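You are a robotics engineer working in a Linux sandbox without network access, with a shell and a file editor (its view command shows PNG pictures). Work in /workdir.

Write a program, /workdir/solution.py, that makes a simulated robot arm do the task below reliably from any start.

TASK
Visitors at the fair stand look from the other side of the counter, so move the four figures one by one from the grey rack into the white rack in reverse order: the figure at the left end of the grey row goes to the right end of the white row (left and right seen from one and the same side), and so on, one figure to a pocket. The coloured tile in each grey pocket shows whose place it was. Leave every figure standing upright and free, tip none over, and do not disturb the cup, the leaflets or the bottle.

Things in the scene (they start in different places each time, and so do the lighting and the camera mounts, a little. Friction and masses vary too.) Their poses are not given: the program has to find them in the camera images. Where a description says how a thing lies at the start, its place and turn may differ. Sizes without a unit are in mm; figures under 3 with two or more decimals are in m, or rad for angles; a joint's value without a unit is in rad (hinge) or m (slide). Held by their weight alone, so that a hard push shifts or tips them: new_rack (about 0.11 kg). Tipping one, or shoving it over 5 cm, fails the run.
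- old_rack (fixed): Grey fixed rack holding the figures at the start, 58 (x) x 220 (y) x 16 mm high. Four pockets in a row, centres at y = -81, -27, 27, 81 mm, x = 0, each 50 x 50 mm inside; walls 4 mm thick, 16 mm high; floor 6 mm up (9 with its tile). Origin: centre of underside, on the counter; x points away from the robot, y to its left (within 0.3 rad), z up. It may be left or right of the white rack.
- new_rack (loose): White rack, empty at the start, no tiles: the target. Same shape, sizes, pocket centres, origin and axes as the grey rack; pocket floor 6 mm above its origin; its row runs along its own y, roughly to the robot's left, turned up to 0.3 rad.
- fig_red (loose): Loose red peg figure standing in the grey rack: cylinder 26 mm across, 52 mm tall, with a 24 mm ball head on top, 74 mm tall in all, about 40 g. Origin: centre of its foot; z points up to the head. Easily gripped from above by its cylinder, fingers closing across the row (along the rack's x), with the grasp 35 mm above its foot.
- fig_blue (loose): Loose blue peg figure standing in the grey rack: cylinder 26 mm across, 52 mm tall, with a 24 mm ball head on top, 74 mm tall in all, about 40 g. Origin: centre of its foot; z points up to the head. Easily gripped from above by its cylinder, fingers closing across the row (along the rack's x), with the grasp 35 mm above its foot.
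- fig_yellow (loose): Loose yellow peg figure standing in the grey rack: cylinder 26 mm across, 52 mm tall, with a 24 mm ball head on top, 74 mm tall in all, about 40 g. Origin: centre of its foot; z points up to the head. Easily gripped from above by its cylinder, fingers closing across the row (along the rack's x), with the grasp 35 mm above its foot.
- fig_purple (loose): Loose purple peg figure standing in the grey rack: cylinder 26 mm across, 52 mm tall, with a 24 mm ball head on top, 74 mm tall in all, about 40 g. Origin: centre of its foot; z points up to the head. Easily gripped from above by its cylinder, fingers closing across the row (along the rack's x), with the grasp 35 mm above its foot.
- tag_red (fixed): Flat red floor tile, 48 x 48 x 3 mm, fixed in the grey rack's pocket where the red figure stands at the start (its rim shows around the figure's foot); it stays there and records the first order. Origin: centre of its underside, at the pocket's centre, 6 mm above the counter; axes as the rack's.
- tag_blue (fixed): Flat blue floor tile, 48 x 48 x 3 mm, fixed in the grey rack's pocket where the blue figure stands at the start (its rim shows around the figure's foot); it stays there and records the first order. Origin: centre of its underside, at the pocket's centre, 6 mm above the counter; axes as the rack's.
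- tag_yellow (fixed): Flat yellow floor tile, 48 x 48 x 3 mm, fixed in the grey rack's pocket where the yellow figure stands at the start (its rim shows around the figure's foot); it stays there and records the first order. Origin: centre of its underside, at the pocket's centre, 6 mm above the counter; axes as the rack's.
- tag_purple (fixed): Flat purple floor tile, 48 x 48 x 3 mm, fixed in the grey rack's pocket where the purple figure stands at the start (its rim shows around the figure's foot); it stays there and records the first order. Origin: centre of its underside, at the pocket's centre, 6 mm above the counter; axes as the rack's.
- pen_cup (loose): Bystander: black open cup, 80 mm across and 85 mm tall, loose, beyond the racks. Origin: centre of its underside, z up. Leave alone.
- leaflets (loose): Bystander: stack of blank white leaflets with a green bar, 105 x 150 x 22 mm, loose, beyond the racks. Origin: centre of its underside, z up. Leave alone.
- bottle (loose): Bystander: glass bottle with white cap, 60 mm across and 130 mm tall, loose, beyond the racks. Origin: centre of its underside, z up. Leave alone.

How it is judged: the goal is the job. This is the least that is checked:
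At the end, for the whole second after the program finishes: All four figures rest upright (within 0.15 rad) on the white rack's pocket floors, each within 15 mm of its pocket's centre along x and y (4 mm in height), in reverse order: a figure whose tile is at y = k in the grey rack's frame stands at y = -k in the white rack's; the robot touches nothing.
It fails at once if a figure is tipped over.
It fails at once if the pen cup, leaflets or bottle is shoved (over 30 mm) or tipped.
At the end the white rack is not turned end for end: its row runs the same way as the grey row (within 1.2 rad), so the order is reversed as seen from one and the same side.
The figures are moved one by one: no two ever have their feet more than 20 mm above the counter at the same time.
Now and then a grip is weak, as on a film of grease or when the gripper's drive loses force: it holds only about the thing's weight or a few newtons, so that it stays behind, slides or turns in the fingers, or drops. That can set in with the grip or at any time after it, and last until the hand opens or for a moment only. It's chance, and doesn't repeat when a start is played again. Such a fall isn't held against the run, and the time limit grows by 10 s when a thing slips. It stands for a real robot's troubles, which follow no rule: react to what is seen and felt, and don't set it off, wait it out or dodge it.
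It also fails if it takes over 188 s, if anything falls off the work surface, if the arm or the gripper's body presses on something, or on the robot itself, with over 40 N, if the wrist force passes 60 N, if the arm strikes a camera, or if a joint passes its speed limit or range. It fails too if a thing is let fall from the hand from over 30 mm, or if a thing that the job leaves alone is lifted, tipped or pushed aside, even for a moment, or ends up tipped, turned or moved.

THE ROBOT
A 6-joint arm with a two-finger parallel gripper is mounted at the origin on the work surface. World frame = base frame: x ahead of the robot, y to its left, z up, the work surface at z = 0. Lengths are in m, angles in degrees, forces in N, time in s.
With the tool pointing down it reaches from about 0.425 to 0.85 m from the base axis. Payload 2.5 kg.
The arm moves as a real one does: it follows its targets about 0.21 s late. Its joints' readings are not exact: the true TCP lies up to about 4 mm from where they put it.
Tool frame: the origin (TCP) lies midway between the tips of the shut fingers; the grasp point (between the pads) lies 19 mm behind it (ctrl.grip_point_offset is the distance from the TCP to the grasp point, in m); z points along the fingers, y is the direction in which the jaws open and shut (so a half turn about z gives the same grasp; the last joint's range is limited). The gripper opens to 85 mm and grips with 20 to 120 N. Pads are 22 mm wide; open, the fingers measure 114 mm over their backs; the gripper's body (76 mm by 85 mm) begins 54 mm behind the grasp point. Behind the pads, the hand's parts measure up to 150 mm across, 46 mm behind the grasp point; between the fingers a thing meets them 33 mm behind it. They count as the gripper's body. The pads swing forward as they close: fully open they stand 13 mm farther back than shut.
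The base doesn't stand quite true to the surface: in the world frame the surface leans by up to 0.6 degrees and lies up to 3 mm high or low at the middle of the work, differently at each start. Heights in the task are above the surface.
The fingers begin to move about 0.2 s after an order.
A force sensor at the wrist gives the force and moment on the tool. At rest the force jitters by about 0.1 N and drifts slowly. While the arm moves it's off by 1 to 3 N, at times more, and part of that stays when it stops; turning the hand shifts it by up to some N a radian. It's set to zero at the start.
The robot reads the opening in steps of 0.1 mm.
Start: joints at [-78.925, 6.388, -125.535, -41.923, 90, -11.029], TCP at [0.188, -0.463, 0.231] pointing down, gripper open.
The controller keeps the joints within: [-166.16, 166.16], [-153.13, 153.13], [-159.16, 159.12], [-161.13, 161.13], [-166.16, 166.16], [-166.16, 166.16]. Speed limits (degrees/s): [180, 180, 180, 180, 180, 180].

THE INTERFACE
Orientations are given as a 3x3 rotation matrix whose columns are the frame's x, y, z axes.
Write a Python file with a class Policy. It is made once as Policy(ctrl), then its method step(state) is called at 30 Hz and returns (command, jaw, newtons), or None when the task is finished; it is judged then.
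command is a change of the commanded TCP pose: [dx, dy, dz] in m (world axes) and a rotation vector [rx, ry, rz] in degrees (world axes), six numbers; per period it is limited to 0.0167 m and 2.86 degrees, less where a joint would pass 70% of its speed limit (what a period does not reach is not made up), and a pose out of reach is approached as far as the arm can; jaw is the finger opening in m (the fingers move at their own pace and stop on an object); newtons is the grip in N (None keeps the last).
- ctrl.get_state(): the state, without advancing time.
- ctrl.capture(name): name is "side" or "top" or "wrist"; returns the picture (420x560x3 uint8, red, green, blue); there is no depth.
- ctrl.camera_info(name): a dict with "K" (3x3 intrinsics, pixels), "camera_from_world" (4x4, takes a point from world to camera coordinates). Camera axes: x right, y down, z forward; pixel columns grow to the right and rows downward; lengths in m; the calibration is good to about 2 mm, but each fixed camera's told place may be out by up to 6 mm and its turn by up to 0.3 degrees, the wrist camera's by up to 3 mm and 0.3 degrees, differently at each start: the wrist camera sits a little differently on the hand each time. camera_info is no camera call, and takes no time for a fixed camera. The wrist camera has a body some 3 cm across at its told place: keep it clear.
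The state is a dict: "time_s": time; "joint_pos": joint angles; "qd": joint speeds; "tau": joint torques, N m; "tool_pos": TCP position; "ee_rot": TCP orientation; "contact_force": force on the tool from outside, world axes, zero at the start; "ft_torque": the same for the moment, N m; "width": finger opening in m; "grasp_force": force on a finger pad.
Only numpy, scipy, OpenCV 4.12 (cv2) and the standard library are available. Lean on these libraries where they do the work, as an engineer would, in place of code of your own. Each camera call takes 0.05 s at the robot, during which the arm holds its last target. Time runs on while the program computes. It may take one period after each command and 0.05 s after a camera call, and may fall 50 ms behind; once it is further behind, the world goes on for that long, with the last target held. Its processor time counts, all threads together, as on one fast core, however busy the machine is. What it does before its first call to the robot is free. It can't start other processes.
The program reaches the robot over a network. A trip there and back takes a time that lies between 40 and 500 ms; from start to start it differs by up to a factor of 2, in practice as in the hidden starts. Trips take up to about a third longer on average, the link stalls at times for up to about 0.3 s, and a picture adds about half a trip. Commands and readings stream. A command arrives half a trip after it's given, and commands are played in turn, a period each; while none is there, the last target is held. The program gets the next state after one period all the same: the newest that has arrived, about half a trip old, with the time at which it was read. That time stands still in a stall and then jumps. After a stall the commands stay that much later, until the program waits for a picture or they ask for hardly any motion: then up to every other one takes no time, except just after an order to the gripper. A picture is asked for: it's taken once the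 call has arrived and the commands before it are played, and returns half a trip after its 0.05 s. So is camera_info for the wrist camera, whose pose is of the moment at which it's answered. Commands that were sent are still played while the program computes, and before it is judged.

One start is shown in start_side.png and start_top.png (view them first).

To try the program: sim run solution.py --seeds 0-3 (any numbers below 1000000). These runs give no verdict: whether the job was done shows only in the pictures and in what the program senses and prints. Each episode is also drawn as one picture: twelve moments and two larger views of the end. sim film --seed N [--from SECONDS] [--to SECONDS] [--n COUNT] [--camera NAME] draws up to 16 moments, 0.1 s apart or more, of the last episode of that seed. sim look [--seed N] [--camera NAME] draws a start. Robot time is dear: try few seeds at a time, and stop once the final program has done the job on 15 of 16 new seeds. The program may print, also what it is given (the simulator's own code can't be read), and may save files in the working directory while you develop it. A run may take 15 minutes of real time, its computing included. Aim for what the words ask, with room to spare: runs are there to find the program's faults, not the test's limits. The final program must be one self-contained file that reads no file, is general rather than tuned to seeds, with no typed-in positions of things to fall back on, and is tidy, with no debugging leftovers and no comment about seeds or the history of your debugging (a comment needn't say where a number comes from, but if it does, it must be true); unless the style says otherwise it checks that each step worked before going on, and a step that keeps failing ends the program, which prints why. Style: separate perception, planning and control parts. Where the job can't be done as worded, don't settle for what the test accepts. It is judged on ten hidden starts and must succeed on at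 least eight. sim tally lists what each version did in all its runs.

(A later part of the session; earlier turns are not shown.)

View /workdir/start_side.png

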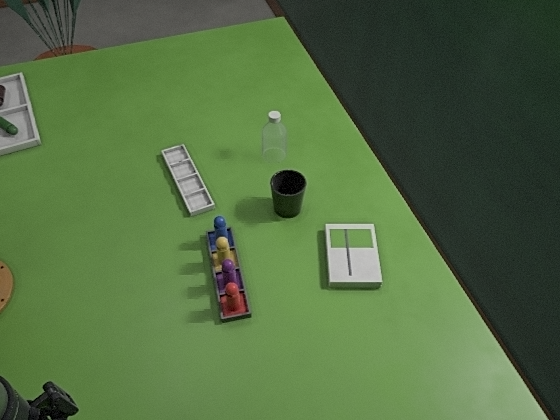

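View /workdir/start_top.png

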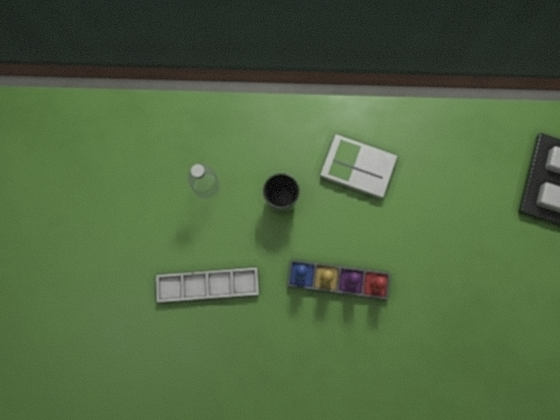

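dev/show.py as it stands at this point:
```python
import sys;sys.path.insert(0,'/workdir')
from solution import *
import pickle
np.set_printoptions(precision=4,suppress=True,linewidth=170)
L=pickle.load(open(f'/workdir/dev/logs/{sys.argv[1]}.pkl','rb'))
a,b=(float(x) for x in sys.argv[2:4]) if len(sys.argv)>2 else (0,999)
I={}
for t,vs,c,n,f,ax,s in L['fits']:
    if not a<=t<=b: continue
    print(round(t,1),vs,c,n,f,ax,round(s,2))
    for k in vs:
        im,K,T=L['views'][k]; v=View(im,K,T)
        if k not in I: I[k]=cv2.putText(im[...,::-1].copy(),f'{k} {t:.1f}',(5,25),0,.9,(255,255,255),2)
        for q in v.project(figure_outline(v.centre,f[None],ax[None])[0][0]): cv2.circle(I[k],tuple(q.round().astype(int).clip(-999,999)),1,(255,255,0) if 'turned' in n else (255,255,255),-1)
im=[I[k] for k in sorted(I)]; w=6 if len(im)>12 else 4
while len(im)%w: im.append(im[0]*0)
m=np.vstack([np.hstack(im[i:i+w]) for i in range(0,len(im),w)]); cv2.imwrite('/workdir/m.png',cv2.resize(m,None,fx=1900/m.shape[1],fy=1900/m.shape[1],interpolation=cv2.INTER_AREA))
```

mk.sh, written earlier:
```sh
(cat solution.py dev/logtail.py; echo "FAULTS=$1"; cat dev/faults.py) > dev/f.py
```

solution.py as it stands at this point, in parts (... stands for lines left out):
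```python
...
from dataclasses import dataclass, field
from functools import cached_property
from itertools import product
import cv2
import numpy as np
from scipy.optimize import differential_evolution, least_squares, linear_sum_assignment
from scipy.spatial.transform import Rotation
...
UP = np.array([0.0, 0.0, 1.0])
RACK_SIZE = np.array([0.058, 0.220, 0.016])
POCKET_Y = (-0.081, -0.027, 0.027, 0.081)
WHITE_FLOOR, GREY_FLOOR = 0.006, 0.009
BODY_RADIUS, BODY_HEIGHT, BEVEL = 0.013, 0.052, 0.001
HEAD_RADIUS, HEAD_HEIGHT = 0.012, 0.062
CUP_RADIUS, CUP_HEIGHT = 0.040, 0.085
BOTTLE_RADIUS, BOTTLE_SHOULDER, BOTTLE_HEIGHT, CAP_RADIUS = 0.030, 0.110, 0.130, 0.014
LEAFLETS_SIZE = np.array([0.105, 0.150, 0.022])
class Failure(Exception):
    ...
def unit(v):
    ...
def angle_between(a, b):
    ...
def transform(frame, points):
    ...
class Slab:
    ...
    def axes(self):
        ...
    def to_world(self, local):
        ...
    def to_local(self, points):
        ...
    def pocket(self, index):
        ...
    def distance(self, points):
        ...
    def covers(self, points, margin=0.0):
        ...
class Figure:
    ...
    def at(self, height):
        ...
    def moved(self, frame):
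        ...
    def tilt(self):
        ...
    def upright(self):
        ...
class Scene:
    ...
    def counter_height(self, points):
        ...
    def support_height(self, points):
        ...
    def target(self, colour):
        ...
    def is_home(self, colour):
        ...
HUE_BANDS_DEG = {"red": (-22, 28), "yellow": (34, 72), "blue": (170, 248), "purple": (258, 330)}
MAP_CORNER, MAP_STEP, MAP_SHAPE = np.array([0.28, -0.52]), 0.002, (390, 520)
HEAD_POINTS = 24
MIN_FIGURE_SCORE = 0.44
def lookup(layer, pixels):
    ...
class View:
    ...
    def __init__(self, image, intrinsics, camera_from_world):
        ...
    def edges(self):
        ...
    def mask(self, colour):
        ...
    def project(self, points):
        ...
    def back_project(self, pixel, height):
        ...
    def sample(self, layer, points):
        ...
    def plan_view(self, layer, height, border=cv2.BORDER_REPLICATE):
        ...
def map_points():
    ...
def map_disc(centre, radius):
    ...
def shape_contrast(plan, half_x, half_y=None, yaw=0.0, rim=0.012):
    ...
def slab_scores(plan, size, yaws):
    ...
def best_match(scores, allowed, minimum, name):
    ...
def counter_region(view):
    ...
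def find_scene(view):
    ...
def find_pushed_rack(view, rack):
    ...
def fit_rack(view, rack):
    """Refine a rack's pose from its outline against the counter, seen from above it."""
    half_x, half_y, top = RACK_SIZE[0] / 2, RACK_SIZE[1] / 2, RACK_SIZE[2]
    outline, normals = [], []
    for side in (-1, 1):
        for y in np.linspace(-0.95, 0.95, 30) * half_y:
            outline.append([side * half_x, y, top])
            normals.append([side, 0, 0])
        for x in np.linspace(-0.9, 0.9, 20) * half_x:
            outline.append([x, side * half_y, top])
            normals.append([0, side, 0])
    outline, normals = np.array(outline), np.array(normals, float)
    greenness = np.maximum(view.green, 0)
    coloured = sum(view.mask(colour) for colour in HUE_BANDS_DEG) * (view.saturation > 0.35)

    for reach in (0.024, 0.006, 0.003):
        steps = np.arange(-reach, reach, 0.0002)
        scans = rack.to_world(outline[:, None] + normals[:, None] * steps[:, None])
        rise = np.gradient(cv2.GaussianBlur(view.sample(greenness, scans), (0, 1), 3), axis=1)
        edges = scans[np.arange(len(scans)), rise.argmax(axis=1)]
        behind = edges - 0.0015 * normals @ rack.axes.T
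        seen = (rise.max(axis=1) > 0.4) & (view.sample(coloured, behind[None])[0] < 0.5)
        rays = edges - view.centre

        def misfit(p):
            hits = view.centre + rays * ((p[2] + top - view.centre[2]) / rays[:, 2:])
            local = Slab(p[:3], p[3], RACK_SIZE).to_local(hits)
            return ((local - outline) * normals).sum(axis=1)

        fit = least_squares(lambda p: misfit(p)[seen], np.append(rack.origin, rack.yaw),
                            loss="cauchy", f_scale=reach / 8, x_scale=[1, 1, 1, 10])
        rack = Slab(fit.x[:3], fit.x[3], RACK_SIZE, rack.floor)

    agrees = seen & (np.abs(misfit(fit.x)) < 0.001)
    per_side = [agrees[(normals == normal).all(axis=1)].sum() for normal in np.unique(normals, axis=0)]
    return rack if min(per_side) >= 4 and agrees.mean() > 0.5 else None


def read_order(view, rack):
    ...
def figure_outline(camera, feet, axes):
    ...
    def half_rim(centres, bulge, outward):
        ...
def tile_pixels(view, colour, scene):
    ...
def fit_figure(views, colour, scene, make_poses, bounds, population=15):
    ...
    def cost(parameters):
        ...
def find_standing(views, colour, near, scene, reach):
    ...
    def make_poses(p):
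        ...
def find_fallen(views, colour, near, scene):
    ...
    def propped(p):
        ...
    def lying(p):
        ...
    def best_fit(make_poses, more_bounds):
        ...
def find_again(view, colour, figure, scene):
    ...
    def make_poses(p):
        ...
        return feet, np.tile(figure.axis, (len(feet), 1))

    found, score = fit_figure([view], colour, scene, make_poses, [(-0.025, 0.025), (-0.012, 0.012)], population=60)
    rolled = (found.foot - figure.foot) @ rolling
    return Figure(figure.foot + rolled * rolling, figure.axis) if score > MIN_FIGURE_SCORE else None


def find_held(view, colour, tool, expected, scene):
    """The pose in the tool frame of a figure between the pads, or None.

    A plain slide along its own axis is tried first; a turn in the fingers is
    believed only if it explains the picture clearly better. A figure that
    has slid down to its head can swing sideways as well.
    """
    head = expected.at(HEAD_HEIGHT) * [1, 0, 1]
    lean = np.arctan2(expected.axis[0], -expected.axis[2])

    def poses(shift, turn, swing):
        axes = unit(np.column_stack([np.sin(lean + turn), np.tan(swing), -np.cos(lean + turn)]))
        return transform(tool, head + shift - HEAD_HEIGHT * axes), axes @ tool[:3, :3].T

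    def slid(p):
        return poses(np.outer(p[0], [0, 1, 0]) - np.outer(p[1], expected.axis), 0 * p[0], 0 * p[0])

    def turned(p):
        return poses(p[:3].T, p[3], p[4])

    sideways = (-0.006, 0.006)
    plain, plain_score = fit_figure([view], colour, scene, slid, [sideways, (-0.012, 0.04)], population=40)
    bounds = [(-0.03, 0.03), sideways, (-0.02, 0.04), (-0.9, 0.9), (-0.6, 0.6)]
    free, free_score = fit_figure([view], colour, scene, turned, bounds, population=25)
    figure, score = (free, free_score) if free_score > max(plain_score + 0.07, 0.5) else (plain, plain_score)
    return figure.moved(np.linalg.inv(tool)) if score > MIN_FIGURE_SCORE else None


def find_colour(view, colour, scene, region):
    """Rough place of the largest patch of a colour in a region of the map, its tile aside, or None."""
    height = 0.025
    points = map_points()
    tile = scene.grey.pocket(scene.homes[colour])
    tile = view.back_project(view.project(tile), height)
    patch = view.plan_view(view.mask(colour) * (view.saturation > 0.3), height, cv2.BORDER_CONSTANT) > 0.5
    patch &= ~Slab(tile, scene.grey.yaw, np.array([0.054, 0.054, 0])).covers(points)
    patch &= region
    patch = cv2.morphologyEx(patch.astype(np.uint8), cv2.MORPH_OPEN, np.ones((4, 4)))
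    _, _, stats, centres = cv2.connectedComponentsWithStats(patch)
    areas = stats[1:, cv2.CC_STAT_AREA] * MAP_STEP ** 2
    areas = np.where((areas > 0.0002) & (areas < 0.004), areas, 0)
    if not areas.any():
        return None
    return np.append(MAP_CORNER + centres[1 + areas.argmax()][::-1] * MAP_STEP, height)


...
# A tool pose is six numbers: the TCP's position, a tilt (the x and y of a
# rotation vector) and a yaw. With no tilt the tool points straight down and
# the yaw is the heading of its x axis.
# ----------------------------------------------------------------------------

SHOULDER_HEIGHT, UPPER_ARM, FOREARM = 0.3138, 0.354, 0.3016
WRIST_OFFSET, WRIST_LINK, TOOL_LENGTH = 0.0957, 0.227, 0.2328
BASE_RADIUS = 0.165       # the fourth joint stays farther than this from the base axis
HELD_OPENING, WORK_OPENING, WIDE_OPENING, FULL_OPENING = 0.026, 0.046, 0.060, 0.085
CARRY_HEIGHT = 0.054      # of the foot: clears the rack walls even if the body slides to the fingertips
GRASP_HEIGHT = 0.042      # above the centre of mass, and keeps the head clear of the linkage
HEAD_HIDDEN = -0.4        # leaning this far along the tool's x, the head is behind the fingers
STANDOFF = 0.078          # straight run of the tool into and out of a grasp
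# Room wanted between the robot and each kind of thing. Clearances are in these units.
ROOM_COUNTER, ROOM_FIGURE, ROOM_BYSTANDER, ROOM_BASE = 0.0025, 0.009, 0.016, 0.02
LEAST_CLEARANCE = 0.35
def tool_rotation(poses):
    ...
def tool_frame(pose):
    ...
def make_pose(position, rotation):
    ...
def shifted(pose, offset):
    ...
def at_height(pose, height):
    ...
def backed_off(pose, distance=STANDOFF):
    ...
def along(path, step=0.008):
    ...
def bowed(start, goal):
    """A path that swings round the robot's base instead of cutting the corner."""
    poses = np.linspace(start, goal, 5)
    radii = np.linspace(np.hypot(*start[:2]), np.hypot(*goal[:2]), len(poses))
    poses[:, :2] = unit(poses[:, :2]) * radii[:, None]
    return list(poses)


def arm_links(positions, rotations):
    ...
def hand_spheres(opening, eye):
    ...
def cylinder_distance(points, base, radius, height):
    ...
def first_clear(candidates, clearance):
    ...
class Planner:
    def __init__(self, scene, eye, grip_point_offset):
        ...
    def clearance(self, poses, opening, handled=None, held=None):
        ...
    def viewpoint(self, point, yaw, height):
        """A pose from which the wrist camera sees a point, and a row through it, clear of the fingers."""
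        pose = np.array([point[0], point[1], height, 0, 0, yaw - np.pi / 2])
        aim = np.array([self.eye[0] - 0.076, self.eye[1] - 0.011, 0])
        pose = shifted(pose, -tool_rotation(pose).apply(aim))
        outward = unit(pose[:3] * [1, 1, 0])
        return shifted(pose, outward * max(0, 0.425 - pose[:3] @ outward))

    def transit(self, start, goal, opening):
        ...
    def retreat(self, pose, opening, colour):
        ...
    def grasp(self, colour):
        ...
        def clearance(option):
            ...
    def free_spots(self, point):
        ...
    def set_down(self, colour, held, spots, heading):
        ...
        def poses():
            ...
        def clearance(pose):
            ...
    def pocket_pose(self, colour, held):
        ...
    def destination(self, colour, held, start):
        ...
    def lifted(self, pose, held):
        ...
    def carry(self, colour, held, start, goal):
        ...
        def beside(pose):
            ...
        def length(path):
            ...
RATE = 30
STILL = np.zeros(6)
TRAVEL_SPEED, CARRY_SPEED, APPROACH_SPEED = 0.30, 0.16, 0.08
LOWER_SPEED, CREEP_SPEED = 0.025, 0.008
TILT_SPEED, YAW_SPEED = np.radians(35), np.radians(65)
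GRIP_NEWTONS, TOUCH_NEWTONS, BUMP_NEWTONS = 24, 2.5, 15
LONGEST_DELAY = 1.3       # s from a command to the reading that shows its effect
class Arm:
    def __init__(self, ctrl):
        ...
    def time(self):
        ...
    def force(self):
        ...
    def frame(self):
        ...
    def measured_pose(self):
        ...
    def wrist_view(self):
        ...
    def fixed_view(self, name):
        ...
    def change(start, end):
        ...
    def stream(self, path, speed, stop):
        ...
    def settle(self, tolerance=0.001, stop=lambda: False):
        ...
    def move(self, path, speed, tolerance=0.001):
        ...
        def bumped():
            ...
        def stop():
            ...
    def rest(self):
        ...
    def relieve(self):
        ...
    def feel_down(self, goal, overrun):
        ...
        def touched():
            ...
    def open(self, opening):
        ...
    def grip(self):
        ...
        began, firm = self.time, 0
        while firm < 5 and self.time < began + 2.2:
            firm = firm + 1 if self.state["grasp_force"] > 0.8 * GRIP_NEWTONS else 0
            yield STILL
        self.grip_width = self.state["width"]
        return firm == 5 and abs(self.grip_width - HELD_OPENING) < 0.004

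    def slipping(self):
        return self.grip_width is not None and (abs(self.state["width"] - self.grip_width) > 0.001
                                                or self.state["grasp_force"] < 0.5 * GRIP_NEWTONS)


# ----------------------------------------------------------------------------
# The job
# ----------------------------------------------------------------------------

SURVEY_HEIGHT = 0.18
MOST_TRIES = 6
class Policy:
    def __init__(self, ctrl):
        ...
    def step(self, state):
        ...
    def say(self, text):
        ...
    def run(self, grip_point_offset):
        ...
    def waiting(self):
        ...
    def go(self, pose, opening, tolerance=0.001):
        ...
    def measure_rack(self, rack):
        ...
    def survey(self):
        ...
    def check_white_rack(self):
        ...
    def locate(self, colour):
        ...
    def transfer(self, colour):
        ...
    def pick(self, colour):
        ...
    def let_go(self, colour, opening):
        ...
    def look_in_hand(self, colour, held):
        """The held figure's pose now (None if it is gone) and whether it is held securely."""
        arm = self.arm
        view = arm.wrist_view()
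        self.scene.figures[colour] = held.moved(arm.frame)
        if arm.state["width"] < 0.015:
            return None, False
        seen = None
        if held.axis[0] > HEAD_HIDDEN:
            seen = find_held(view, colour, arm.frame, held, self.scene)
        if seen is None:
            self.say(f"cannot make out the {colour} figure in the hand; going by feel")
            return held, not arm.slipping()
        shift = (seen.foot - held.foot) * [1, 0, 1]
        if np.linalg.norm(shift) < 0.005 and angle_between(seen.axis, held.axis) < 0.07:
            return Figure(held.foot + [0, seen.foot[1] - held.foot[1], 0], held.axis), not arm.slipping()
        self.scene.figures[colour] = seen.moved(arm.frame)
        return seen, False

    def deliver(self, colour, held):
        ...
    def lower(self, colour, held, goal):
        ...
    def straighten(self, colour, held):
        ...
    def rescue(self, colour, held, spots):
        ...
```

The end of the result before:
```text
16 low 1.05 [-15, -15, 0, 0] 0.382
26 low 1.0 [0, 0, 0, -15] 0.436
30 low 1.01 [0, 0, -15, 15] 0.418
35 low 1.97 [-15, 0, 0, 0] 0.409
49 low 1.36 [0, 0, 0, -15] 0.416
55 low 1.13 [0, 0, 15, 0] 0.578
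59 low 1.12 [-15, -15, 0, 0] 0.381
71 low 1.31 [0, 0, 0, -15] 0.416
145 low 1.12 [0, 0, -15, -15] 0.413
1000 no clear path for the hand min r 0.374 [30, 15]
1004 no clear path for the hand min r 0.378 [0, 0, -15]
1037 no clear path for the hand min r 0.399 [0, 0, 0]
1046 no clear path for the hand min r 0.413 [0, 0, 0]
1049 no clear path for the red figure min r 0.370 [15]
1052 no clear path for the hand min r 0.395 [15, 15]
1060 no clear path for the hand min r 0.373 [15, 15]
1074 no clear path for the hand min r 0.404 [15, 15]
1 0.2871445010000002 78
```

```bash
cd /workdir; python3 - <<'E'
s=open('solution.py').read()
def R(a,b):
    global s
    assert s.count(a)==1,(a,s.count(a)); s=s.replace(a,b)
R('''    poses[:, :2] = unit(''','''    radii[1:-1] = np.maximum(radii[1:-1], NEAREST_REACH + 0.03)
    poses[:, :2] = unit(''')
R("max(0, 0.425 - pose[:3] @ outward)","max(0, NEAREST_REACH - pose[:3] @ outward)")
R("BASE_RADIUS = 0.165 ","NEAREST_REACH = 0.425     # with the tool pointing down\nBASE_RADIUS = 0.165 ")
open('solution.py','w').write(s)
E
python3 dev/t13.py | tail -8; cat solution.py dev/logtail.py > dev/logged.py; sim run dev/logged.py --seeds 59,71;  sh dev/mk.sh "{1:('open',2,0.2,0.2,0.03),3:('open',2,1.5,0.12,0.027),5:('open',1,0.3,1.0,0.027)}"; sim run dev/f.py --seeds 30
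```

```text
35 low 1.97 [-15, 0, 0, 0] 0.409
49 low 1.36 [0, 0, 0, -15] 0.416
55 low 1.13 [0, 0, 15, 0] 0.578
59 low 1.12 [-15, -15, 0, 0] 0.381
71 low 1.31 [0, 0, 0, -15] 0.416
145 low 1.12 [0, 0, -15, -15] 0.413
1049 no clear path for the red figure min r 0.370 [15]
1 0.29102031200000056 85
seed 59: ran (83.01 s, 3.59 s of it while the program computed)
  peaks (forces smoothed over 0.04 s; joint_speed as a share of its limit): {'wrist_N': 21.11, 'joint_speed': 0.46}
  printed:
       7.1 s  grey row, right to left: red, blue, purple, yellow
      24.1 s  the red figure stands in its pocket
      41.7 s  the blue figure stands in its pocket
      59.8 s  the purple figure stands in its pocket
      78.8 s  the yellow figure stands in its pocket
      81.3 s  done: all four figures stand in the white rack in reverse order
    racks [ 0.4477  0.1844 -0.0029] -0.07 [ 0.4003 -0.1419  0.0009] 0.29
    {'red': [1.4, -2.9, 0.0], 'yellow': [0.3, -1.6, 0.0], 'blue': [1.0, -3.3, 0.0], 'purple': [-0.1, -1.7, 0.0]}
    /workdir/dev/logs/901235.pkl
seed 71: ran (117.03 s, 5.6 s of it while the program computed)
  peaks (forces smoothed over 0.04 s; joint_speed as a share of its limit): {'wrist_N': 14.32, 'joint_speed': 0.44}
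  printed:
       9.4 s  grey row, right to left: red, blue, purple, yellow
      28.7 s  the red figure stands in its pocket
      49.1 s  the blue figure stands in its pocket
      68.5 s  the purple figure stands in its pocket
      75.3 s  the yellow figure is slipping; setting it down
      85.9 s  found the yellow figure fallen over
     113.0 s  the yellow figure stands in its pocket
     115.3 s  done: all four figures stand in the white rack in reverse order
    racks [ 0.444  -0.2566 -0.0041] 0.08 [ 0.3505  0.2745 -0.0073] -0.18
    {'red': [-0.4, -0.1, 0.0], 'blue': [-0.1, -0.1, 0.0], 'purple': [1.0, 0.5, 0.0], 'yellow': [2.8, 1.2, 0.0]}
    /workdir/dev/logs/893665.pkl
seed 59 drawn, picture: /workdir/pics/film_29_59.png
seed 71 drawn, picture: /workdir/pics/film_29_71.png
2 run
seed 30: ran (75.71 s, 4.55 s of it while the program computed)
  peaks (forces smoothed over 0.04 s; joint_speed as a share of its limit): {'wrist_N': 6.27, 'joint_speed': 0.32}
  printed:
       9.2 s  grey row, right to left: blue, yellow, red, purple
      17.4 s  the blue figure has dropped
      24.1 s  found the blue figure fallen over
      49.9 s  the blue figure stands in its pocket
      60.6 s  the yellow figure has dropped
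      68.0 s  found the yellow figure standing
      74.0 s  giving up: cannot make out a rack's outline with the wrist camera
    racks [ 0.4319 -0.1074 -0.0047] 0.06 [ 0.6373  0.1852 -0.005 ] -0.23
    {'red': [-138.3, -272.8, 3.3], 'purple': [-150.8, -174.7, 3.3], 'blue': [-1.4, 1.1, 0.0], 'yellow': [-63.5, -236.7, -5.8]}
    /workdir/dev/logs/633783.pkl
seed 30 drawn, picture: /workdir/pics/film_30_30.png
1 run
```

```bash
cd /workdir; python3 dev/show.py 893665 69 113 | grep -v fallen; python3 - <<'E'
import pickle,cv2,numpy as np
np.set_printoptions(precision=3,suppress=True,linewidth=170)
L=pickle.load(open('/workdir/dev/logs/893665.pkl','rb'))
for s,p,j in L['states'][::5]:
    if 72<s['time_s']<80: print(round(s['time_s'],2),(s['tool_pos']*1000).round(1),j,round(s['width']*1000,1),round(s['grasp_force'],1),s['contact_force'].round(1))
L=pickle.load(open('/workdir/dev/logs/633783.pkl','rb'))
cv2.imwrite('/workdir/m2.png',np.hstack([v[0][...,::-1] for v in L['views'][-3:]]))
L=pickle.load(open('/workdir/dev/logs/901235.pkl','rb'))
F=np.array([s['contact_force'] for s,_,_ in L['states']]);T=np.array([s['time_s'] for s,_,_ in L['states']]);n=np.linalg.norm(F,axis=1)
print([(round(t,1),round(x)) for t,x in zip(T[::3],n[::3]) if x>8])
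E
```

View /workdir/m.png

View /workdir/m2.png

```text
71.1 [15] yellow find_standing.make_poses [ 0.4342 -0.1733  0.0049] [0. 0. 1.] 0.69
75.0 [16] yellow find_held.slid [ 0.4345 -0.173   0.0497] [ 0.0006 -0.0005  1.    ] 0.37
75.0 [16] yellow find_held.turned [ 0.4388 -0.1502  0.0143] [-0.0924 -0.5128  0.8535] 0.52
81.8 [17] yellow find_standing.make_poses [ 0.4444 -0.168   0.0049] [0. 0. 1.] 0.26
85.6 [18, 19] yellow find_standing.make_poses [ 0.4301 -0.1405 -0.0048] [0. 0. 1.] 0.38
91.5 [20] yellow find_again.make_poses [ 0.4334 -0.146   0.0363] [-0.0867  0.9158 -0.3921] 0.46
96.5 [21] yellow find_held.slid [ 0.4341 -0.1471  0.0815] [-0.087   0.9159 -0.3919] 0.33
96.5 [21] yellow find_held.turned [ 0.4294 -0.1567  0.0728] [-0.0589  0.9487 -0.3105] 0.64
101.5 [22] yellow find_held.slid [0.3371 0.1949 0.0469] [0.0002 0.0004 1.    ] 0.55
101.5 [22] yellow find_held.turned [0.3329 0.1989 0.0493] [ 0.086  -0.0786  0.9932] 0.59
112.7 [23] yellow find_standing.make_poses [ 0.3386  0.1964 -0.0015] [0. 0. 1.] 0.67
72.08 [ 435.6 -187.3   94.1] 0.046 46.0 0.0 [ 0.1 -0.2  0.6]
72.24 [ 435.  -183.8   82.5] 0.046 46.0 0.0 [0.3 0.8 0.3]
72.42 [ 434.9 -180.5   70.3] 0.046 46.0 0.0 [ 0.2 -0.4  0.6]
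72.58 [ 434.7 -177.2   57.7] 0.046 46.0 0.0 [ 0.2  0.1 -0.1]
72.74 [ 434.6 -174.1   45.6] 0.046 46.0 0.0 [ 0.3 -0.5  0.5]
72.9 [ 434.1 -170.9   34. ] 0.046 46.0 0.0 [-1.4  0.1  0.3]
73.09 [ 433.9 -169.    28.1] 0.046 46.0 0.0 [ 0.4  0.2 -0.1]
73.26 [ 434.1 -168.8   27.4] 0.0 46.0 0.0 [ 0.6 -0.3  0. ]
73.42 [ 434.  -168.6   27.1] 0.0 46.0 0.0 [0.5 0.  0.3]
73.58 [ 433.9 -168.5   26.9] 0.0 45.4 0.0 [0.6 0.1 0.7]
73.75 [ 434.  -168.6   27. ] 0.0 25.3 24.4 [ 0.3 -0.4  0.3]
73.92 [ 434.  -168.5   26.9] 0.0 25.3 24.6 [ 0.2 -0.3  1.7]
74.08 [ 434.  -168.5   26.9] 0.0 25.3 24.6 [ 0.3 -0.2  1.5]
74.25 [ 433.9 -168.5   26.9] 0.0 25.3 24.6 [ 0.1 -0.1  1.3]
74.42 [ 432.9 -167.7   30.1] 0.0 25.3 24.5 [-0.2  0.1 -0.5]
74.59 [ 433.8 -168.4   42.1] 0.0 25.3 24.5 [ 0.3 -0.7 -0.5]
74.7 [ 433.9 -168.5   50.7] 0.0 25.3 24.5 [ 0.8 -0.  -0.1]
74.92 [ 433.6 -168.2   66.1] 0.0 25.3 24.5 [-0.4 -0.4  0.4]
75.71 [ 433.8 -168.3   71.2] 0.0 25.3 24.5 [ 0.2  0.1 -0.5]
75.88 [ 433.8 -168.4   71.2] 0.0 25.3 24.5 [ 0.2  0.1 -0.3]
76.04 [ 434.8 -169.    72.5] 0.0 25.3 24.5 [-0.2 -0.4  0.1]
76.21 [ 434.9 -167.4   72.5] 0.0 25.3 24.4 [-0.1 -0.4 -0.6]
76.39 [ 434.9 -164.2   72.1] 0.0 25.3 24.4 [ 0.7 -0.  -0.5]
76.56 [ 434.8 -161.3   72. ] 0.0 25.3 24.4 [-0.1  0.1  0.4]
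76.73 [ 434.9 -158.6   72.2] 0.0 25.3 24.4 [ 0.  -0.5 -0.9]
76.9 [ 434.7 -155.4   71.9] 0.0 25.3 24.4 [-0.2  0.4 -0.3]
77.05 [ 434.4 -153.8   72. ] 0.0 25.3 24.4 [ 0.4  0.1 -0.7]
77.23 [ 433.4 -153.9   72.5] 0.0 25.3 24.4 [ 0.4 -0.3 -0. ]
77.38 [ 432.9 -153.9   72.3] 0.0 25.3 24.4 [ 0.  -0.2 -0. ]
77.57 [ 432.5 -153.8   72.1] 0.0 25.3 24.4 [ 0.2 -0.4 -0.3]
77.73 [ 432.4 -153.6   71.4] 0.0 25.3 24.4 [ 0.2 -0.5  0.2]
77.9 [ 431.7 -153.3   68.1] 0.0 25.3 24.4 [ 0.4  0.2 -0.4]
78.06 [ 432.  -153.5   66.7] 0.0 25.3 24.4 [-0.   0.3 -0.1]
78.21 [ 432.2 -153.6   66.6] 0.0 25.3 24.4 [0.  0.5 0.3]
78.4 [ 432.3 -153.6   65.7] 0.0 25.3 24.4 [-0.2  0.2 -0.4]
78.56 [ 432.3 -153.6   64.5] 0.0 25.3 24.4 [ 0.2  0.1 -0.2]
78.72 [ 432.3 -153.6   63.3] 0.0 25.3 24.4 [-0.1  0.4  0.2]
78.88 [ 432.3 -153.6   62.7] 0.0 25.3 24.4 [0.1 0.1 0.2]
79.05 [ 432.3 -153.7   62.6] 0.0 25.3 24.4 [-0.   0.1  0.4]
79.21 [ 432.4 -153.6   62. ] 0.0 25.3 24.4 [-0.2  0.1  0.2]
79.4 [ 432.3 -153.5   60.8] 0.0 25.3 24.4 [ 0.1 -0.   0.1]
79.54 [ 432.3 -153.5   60.6] 0.0 25.3 24.4 [ 0.1  0.1 -0.2]
79.72 [ 432.4 -153.6   60.5] 0.0 25.3 24.4 [-0.2 -0.1  0.2]
79.89 [ 432.3 -153.6   59.5] 0.0 25.3 24.4 [ 0.2 -0.1  0.3]
[(np.float64(21.3), 8), (np.float64(21.4), 14), (np.float64(21.5), 16), (np.float64(21.6), 17), (np.float64(21.7), 17), (np.float64(21.8), 16), (np.float64(21.9), 16), (np.float64(22.0), 16), (np.float64(39.2), 13), (np.float64(39.3), 19), (np.float64(39.4), 22), (np.float64(39.5), 21), (np.float64(39.6), 11), (np.float64(57.5), 8), (np.float64(57.6), 8), (np.float64(76.1), 8), (np.float64(76.2), 10), (np.float64(76.3), 11), (np.float64(76.4), 12), (np.float64(76.5), 12), (np.float64(76.6), 12), (np.float64(76.7), 10)]
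```

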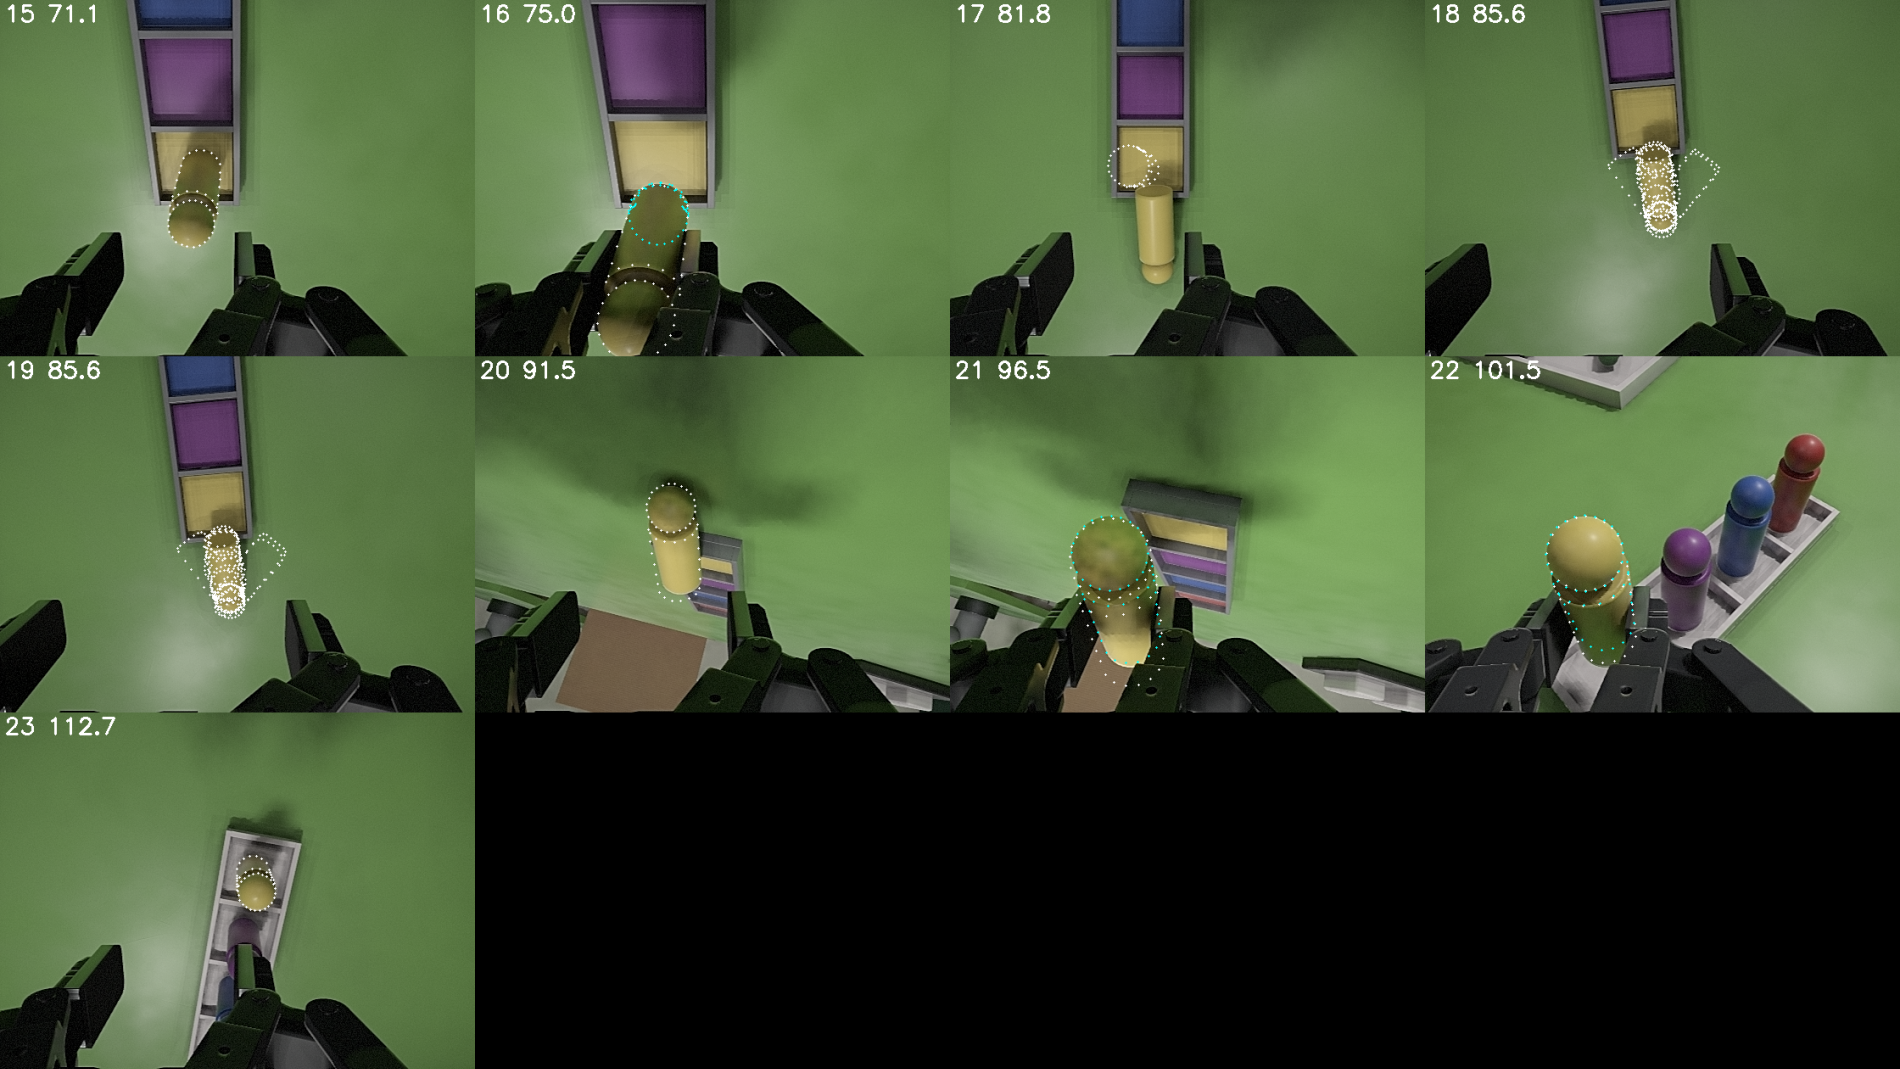

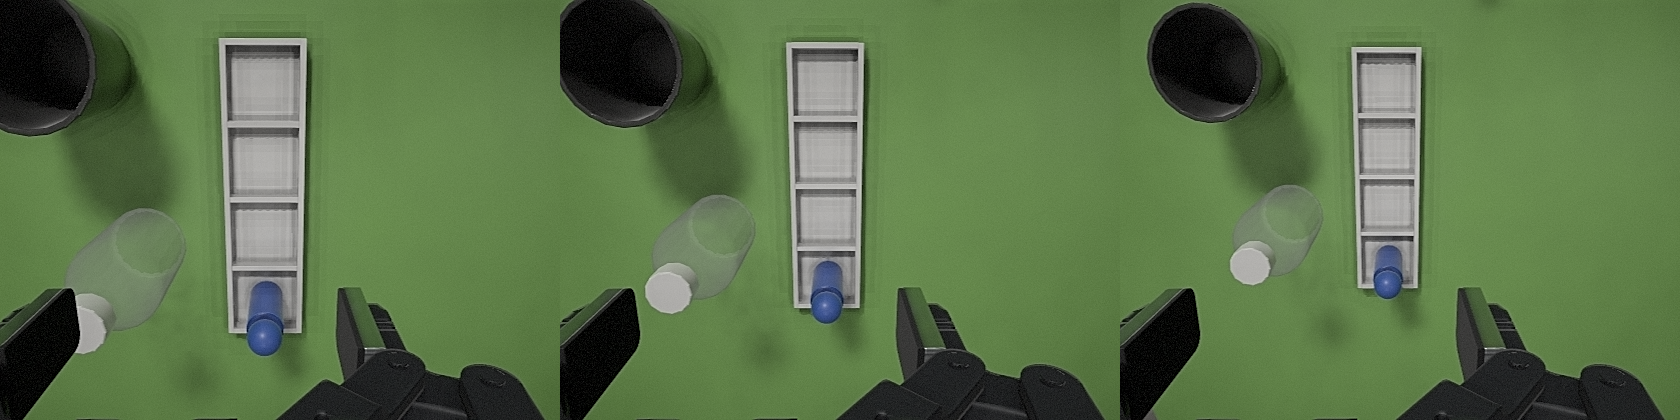

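```bash
cd /workdir; cat > dev/t14.py <<'E'
import sys,glob;sys.path.insert(0,'/workdir')
src=open('solution.py').read().replace("    return rack if min(per_side)","    print([int(p) for p in per_side],round(agrees.mean(),2),rack.origin.round(4),end=' | ')\n    return rack if min(per_side)")
exec(src)
from numpy import array
import pickle
for f in sorted(glob.glob('dev/logs/*.pkl')):
    L=pickle.load(open(f,'rb')); sc=eval(L['scene'])
    if len(L['views'])<4: continue
    s0=find_scene(View(*L['views'][0]))
    fit_rack(View(*L['views'][1]),s0.white); fit_rack(View(*L['views'][2]),s0.grey)
    if f[9:-4] in('633783',):
        for k in(-3,-2,-1): print(); fit_rack(View(*L['views'][k]),sc.white)
    elif f[9:-4] in('115715','390848','511151','383368','886007','901235','893665','56404'): fit_rack(View(*L['views'][-1]),sc.white)
    print(f[9:-4])
E
python3 dev/t14.py
```

```text
[30, 20, 20, 30] 1.0 [ 0.5191  0.1273 -0.0058] | [30, 20, 8, 28] 0.86 [ 0.5423 -0.1806 -0.0063] | 106056
[30, 20, 20, 30] 1.0 [ 0.4068 -0.2576  0.0052] | [30, 20, 8, 30] 0.88 [0.5114 0.2234 0.0012] | [30, 20, 10, 30] 0.9 [ 0.4069 -0.2577  0.0054] | 115715
[30, 20, 20, 30] 1.0 [ 0.4068 -0.2576  0.0052] | [30, 20, 8, 30] 0.88 [0.5114 0.2233 0.0012] | 195985
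[30, 20, 20, 30] 1.0 [ 0.519   0.1273 -0.0057] | [30, 20, 8, 29] 0.87 [ 0.5423 -0.1805 -0.0059] | 244791
[30, 20, 20, 30] 1.0 [0.5012 0.1641 0.0014] | [30, 20, 10, 30] 0.9 [ 0.5471 -0.1874 -0.0015] | 303460
[30, 20, 20, 30] 1.0 [ 0.519   0.1274 -0.0058] | [30, 20, 8, 29] 0.87 [ 0.5423 -0.1806 -0.006 ] | 311953
[30, 20, 20, 30] 1.0 [ 0.6258 -0.2518 -0.    ] | [27, 20, 10, 30] 0.87 [ 0.6307  0.2772 -0.0033] | [30, 20, 10, 30] 0.9 [ 6.260e-01 -2.514e-01  1.000e-04] | 383368
[30, 20, 20, 30] 1.0 [ 0.6185  0.1494 -0.0031] | [30, 20, 10, 30] 0.9 [ 0.4305 -0.0732 -0.0019] | [30, 20, 10, 30] 0.9 [ 0.6185  0.1493 -0.003 ] | 390848
[30, 20, 20, 30] 1.0 [ 0.424  -0.259   0.0018] | [30, 20, 9, 30] 0.89 [ 0.5877  0.2532 -0.0025] | [30, 20, 10, 30] 0.9 [ 0.4241 -0.2592  0.002 ] | 511151
[30, 20, 20, 30] 1.0 [0.5012 0.1641 0.0014] | [30, 20, 10, 30] 0.9 [ 0.5472 -0.1874 -0.0015] | [30, 20, 9, 30] 0.89 [0.5018 0.1643 0.0014] | 56404
[30, 20, 20, 30] 1.0 [ 0.6258 -0.2518 -0.    ] | [29, 20, 10, 29] 0.88 [ 0.6307  0.2772 -0.0034] | 599812
[29, 20, 20, 30] 0.99 [ 0.6373  0.1852 -0.005 ] | [30, 20, 9, 30] 0.89 [ 0.4319 -0.1074 -0.0047] | 
[30, 20, 1, 30] 0.81 [ 0.6372  0.1857 -0.0012] | 
[30, 20, 0, 30] 0.8 [ 6.372e-01  1.853e-01 -2.000e-04] | 
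[30, 20, 9, 30] 0.89 [ 0.6376  0.1847 -0.0038] | 633783
[30, 20, 20, 30] 1.0 [ 0.519   0.1274 -0.0059] | [30, 20, 9, 30] 0.89 [ 0.5423 -0.1807 -0.0065] | [30, 20, 9, 30] 0.89 [ 0.5191  0.1272 -0.0057] | 886007
[30, 20, 20, 30] 1.0 [ 0.3506  0.2746 -0.0075] | [30, 20, 9, 30] 0.89 [ 0.444  -0.2566 -0.0041] | [30, 20, 9, 30] 0.89 [ 0.3505  0.2745 -0.0073] | 893665
[30, 20, 20, 30] 1.0 [ 0.4003 -0.1421  0.0014] | [30, 20, 9, 30] 0.89 [ 0.4477  0.1844 -0.0029] | [30, 20, 9, 30] 0.89 [ 0.4002 -0.1419  0.0009] | 901235
[30, 20, 20, 30] 1.0 [ 0.6185  0.1495 -0.0031] | [30, 20, 10, 30] 0.9 [ 0.4305 -0.0733 -0.0019] | 971168
```

```bash
cd /workdir; python3 - <<'E'
s=open('solution.py').read()
def R(a,b):
    global s
    assert s.count(a)==1,(a,s.count(a)); s=s.replace(a,b)
R('''    coloured = sum(view.mask(colour) for colour in HUE_BANDS_DEG) * (view.saturation > 0.35)

    for reach in (0.024, 0.006, 0.003):
''','''    coloured = sum(view.mask(colour) for colour in HUE_BANDS_DEG) * (view.saturation > 0.3)
    coloured = cv2.dilate(coloured, np.ones((5, 5)))    # heads that stick out over the outline

    for reach in (0.024, 0.010, 0.006, 0.003):
''')
a=s.index("def find_held"); b=s.index("def find_colour")
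s=s[:a]+'''def find_held(view, colour, tool, expected, scene, by_body):
    """The pose in the tool frame of a figure between the pads, or None.

    A plain slide along its own axis is tried first; a turn in the fingers is
    believed only if it explains the picture clearly better. While the opening
    says that the pads are on the body, only poses that keep it there are tried;
    otherwise it may hang by its head and swing sideways as well.
    """
    head = expected.at(HEAD_HEIGHT) * [1, 0, 1]
    lean = np.arctan2(expected.axis[0], -expected.axis[2])

    def poses(shift, turn, swing):
        axes = unit(np.column_stack([np.sin(lean + turn), np.tan(swing), -np.cos(lean + turn)]))
        return transform(tool, head + shift - HEAD_HEIGHT * axes), axes @ tool[:3, :3].T

    def slid(p):
        return poses(np.outer(p[0], [0, 1, 0]) - np.outer(p[1], expected.axis), 0 * p[0], 0 * p[0])

    def turned(p):
        return poses(p[:3].T, p[3], 0 * p[3] if by_body else p[4])

    sideways, slide = (-0.006, 0.006), (-0.015, 0.028 if by_body else 0.04)
    figure, score = fit_figure([view], colour, scene, slid, [sideways, slide], population=40)
    if expected.axis[0] > HEAD_HIDDEN / 2 or not by_body:
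        bounds = [(-0.03, 0.03), sideways, slide, (-0.9, 0.9)] + ([] if by_body else [(-0.6, 0.6)])
        free, free_score = fit_figure([view], colour, scene, turned, bounds, population=25)
        body = np.array([free.moved(np.linalg.inv(tool)).at(h) for h in np.linspace(0, BODY_HEIGHT, 27)])
        on_pads = ((np.abs(body[:, 0]) < 0.013) & (body[:, 2] < 0.002)).any()
        if free_score > max(score + 0.07, 0.54) and (on_pads or not by_body):
            figure, score = free, free_score
    return figure.moved(np.linalg.inv(tool)) if score > MIN_FIGURE_SCORE else None


'''+s[b:]
R("arm.frame, held, self.scene)","arm.frame, held, self.scene, arm.same_width())")
R('''    def slipping(self):
        return self.grip_width is not None and (abs(self.state["width"] - self.grip_width) > 0.001
                                                or self.state["grasp_force"] < 0.5 * GRIP_NEWTONS)
''','''    def same_width(self):
        return abs(self.state["width"] - self.grip_width) < 0.001

    def slipping(self):
        """Whether a grip has lost its force or its width since the fingers closed."""
        return self.grip_width is not None and not (self.same_width()
                                                    and self.state["grasp_force"] > 0.5 * GRIP_NEWTONS)
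''')
open('solution.py','w').write(s)
E
python3 dev/t14.py | cut -c1-200
cat > dev/t15.py <<'E'
import sys,glob;sys.path.insert(0,'/workdir')
import solution
from solution import *
from numpy import array
import pickle
np.set_printoptions(precision=1,suppress=True,linewidth=170)
ff=solution.fit_figure; last=[]
def w(*a,**k):
    r=ff(*a,**k); last.append(round(float(r[1]),2)); return r
solution.fit_figure=w
n=0
for fn in sorted(glob.glob('dev/logs/*.pkl')):
    L=pickle.load(open(fn,'rb')); sc=eval(L['scene'])
    for t,vs,c,name,f,ax,s in L['fits']:
        if 'slid' not in name: continue
        if 'M' not in L:
            t2=L['fits'][0]; s2=[x[0] for x in L['states'] if x[0]['time_s']==t2[0]][0]
            F=np.eye(4);F[:3,:3]=s2['ee_rot'];F[:3,3]=s2['tool_pos']; L['M']=L['views'][t2[1][0]][2]@F
        tool=np.linalg.inv(L['views'][vs[0]][2])@L['M']; a=tool[:3,:3].T@ax
        if abs(a[0])>.4: continue
        st=[x[0] for x in L['states'] if x[0]['time_s']>t+.1][0]
        lean=np.arcsin(a[0]); e=Figure(np.array([0,0,-.0187])-(.042-.008*abs(lean))*a,a); last.clear(); n+=1
        r=find_held(View(*L['views'][vs[0]]),c,tool,e,sc,abs(st['width']-.0253)<.001)
        if r is None or np.linalg.norm((r.foot-e.foot)*[1,0,1])>.003 or abs(a[0])>.1: print(fn[9:-4],round(t,1),c,round(a[0],2),round(st['width']*1e3,1),last,None if r is None else ((r.foot-e.foot)*1e3,round(angle_between(r.axis,a),2)))
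print(n)
E
python3 dev/t15.py
```

```text
[30, 20, 20, 30] 1.0 [ 0.5191  0.1273 -0.0059] | [28, 20, 6, 30] 0.84 [ 0.5423 -0.1806 -0.0065] | 106056
[30, 20, 20, 30] 1.0 [ 0.4068 -0.2576  0.0052] | [30, 20, 7, 30] 0.87 [0.5113 0.2234 0.0012] | [30, 20, 8, 30] 0.88 [ 0.4069 -0.2577  0.0054] | 115715
[30, 20, 20, 30] 1.0 [ 0.4068 -0.2576  0.0052] | [30, 20, 7, 30] 0.87 [0.5113 0.2233 0.0013] | 195985
[30, 20, 20, 30] 1.0 [ 0.519   0.1273 -0.0057] | [29, 20, 6, 30] 0.85 [ 0.5423 -0.1805 -0.006 ] | 244791
[30, 20, 20, 30] 1.0 [0.5012 0.1641 0.0014] | [30, 20, 8, 30] 0.88 [ 0.5472 -0.1874 -0.0015] | 303460
[30, 20, 20, 30] 1.0 [ 0.519   0.1274 -0.0058] | [29, 20, 6, 30] 0.85 [ 0.5423 -0.1806 -0.0062] | 311953
[30, 20, 20, 30] 1.0 [ 0.6258 -0.2518 -0.    ] | [27, 20, 10, 30] 0.87 [ 0.6307  0.2772 -0.0033] | [30, 20, 8, 30] 0.88 [ 6.260e-01 -2.514e-01 -1.000e-04] | 383368
[30, 20, 20, 30] 1.0 [ 0.6185  0.1494 -0.0031] | [30, 20, 8, 30] 0.88 [ 0.4305 -0.0732 -0.0019] | [30, 20, 9, 30] 0.89 [ 0.6185  0.1493 -0.0029] | 390848
[30, 20, 20, 30] 1.0 [ 0.424  -0.259   0.0018] | [30, 20, 9, 30] 0.89 [ 0.5877  0.2532 -0.0025] | [30, 20, 8, 30] 0.88 [ 0.4241 -0.2592  0.002 ] | 511151
[30, 20, 20, 30] 1.0 [0.5012 0.1641 0.0014] | [30, 20, 8, 30] 0.88 [ 0.5472 -0.1874 -0.0015] | [30, 20, 9, 30] 0.89 [0.5018 0.1643 0.0014] | 56404
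[30, 20, 20, 30] 1.0 [ 6.258e-01 -2.518e-01 -1.000e-04] | [29, 20, 10, 29] 0.88 [ 0.6308  0.2772 -0.0035] | 599812
[29, 20, 20, 30] 0.99 [ 0.6373  0.1852 -0.005 ] | [30, 20, 9, 30] 0.89 [ 0.4319 -0.1074 -0.0046] | 
[30, 20, 0, 30] 0.8 [ 6.372e-01  1.858e-01 -6.000e-04] | 
[30, 20, 0, 30] 0.8 [6.372e-01 1.853e-01 1.000e-04] | 
[30, 20, 0, 30] 0.8 [0.6374 0.1852 0.0014] | 633783
[30, 20, 20, 30] 1.0 [ 0.519   0.1274 -0.0059] | [29, 20, 6, 29] 0.84 [ 0.5423 -0.1807 -0.0063] | [30, 20, 9, 30] 0.89 [ 0.5191  0.1272 -0.0057] | 886007
[29, 20, 20, 30] 0.99 [ 0.3506  0.2746 -0.0076] | [30, 20, 9, 30] 0.89 [ 0.444  -0.2566 -0.0041] | [30, 20, 9, 30] 0.89 [ 0.3505  0.2745 -0.0072] | 893665
[30, 20, 20, 30] 1.0 [ 0.4003 -0.1421  0.0014] | [30, 20, 7, 30] 0.87 [ 0.4477  0.1844 -0.0027] | [30, 20, 9, 30] 0.89 [ 0.4002 -0.1419  0.0009] | 901235
[30, 20, 20, 30] 1.0 [ 0.6185  0.1494 -0.0032] | [30, 20, 8, 30] 0.88 [ 0.4305 -0.0733 -0.0019] | 971168
106056 13.7 purple 0.0 24.7 [0.59, 0.59] (array([-0. ,  0.3, 17.3]), 0.0)
106056 22.2 purple 0.0 26.0 [0.54, 0.54] (array([-0. , -0.5,  3.7]), 0.0)
244791 19.5 purple 0.0 23.3 [0.55, 0.59] (array([-0. ,  0.6, 24.6]), 0.0)
244791 52.5 red 0.0 26.0 [0.5, 0.53] (array([-0. ,  1.7, 12.3]), 0.0)
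244791 95.7 red 0.0 21.6 [0.46, 0.65] (array([ 6.6,  0. , 28.1]), 0.02)
303460 14.8 purple 0.0 24.7 [0.56, 0.58] (array([-0. , -3.2, 17.9]), 0.0)
311953 48.9 purple 0.0 24.4 [0.45, 0.54] (array([-0. , -0.7, 23.9]), 0.0)
383368 82.4 blue -0.0 24.6 [0.41, 0.5] None
511151 69.8 purple 0.26 24.9 [0.56, 0.58] (array([ 0.5, -0.3, -1.8]), 0.0)
511151 75.2 purple 0.26 24.9 [0.56, 0.59] (array([ 0.5, -0.4, -1.8]), 0.0)
511151 77.0 purple 0.26 24.9 [0.55, 0.59] (array([ 0.5, -0.4, -1.9]), 0.0)
56404 91.5 purple 0.0 25.1 [0.56, 0.56] (array([-0. , -2.9,  4.7]), 0.0)
56404 93.4 purple 0.0 25.1 [0.62, 0.63] (array([-0. , -2.8,  4.7]), 0.0)
633783 57.0 yellow -0.26 25.3 [0.57] (array([ 0.4, -0.1,  1.5]), 0.0)
886007 20.2 purple 0.0 25.6 [0.52, 0.58] (array([-0. , -1.1, 12.1]), 0.0)
886007 53.8 yellow 0.0 24.7 [0.67, 0.67] (array([-0. ,  0.3, 16.1]), 0.0)
893665 75.0 yellow -0.26 25.3 [0.38] None
901235 13.0 red -0.26 25.3 [0.49] (array([-0.3, -1.6, -1.2]), 0.0)
901235 16.2 red -0.26 25.3 [0.52] (array([-0.3, -1.4, -1.2]), 0.0)
901235 30.0 blue -0.26 25.3 [0.48] (array([-0.3, -1.5, -1.1]), 0.0)
901235 33.9 blue -0.26 25.3 [0.51] (array([-0.4, -1.7, -1.5]), 0.0)
130
```

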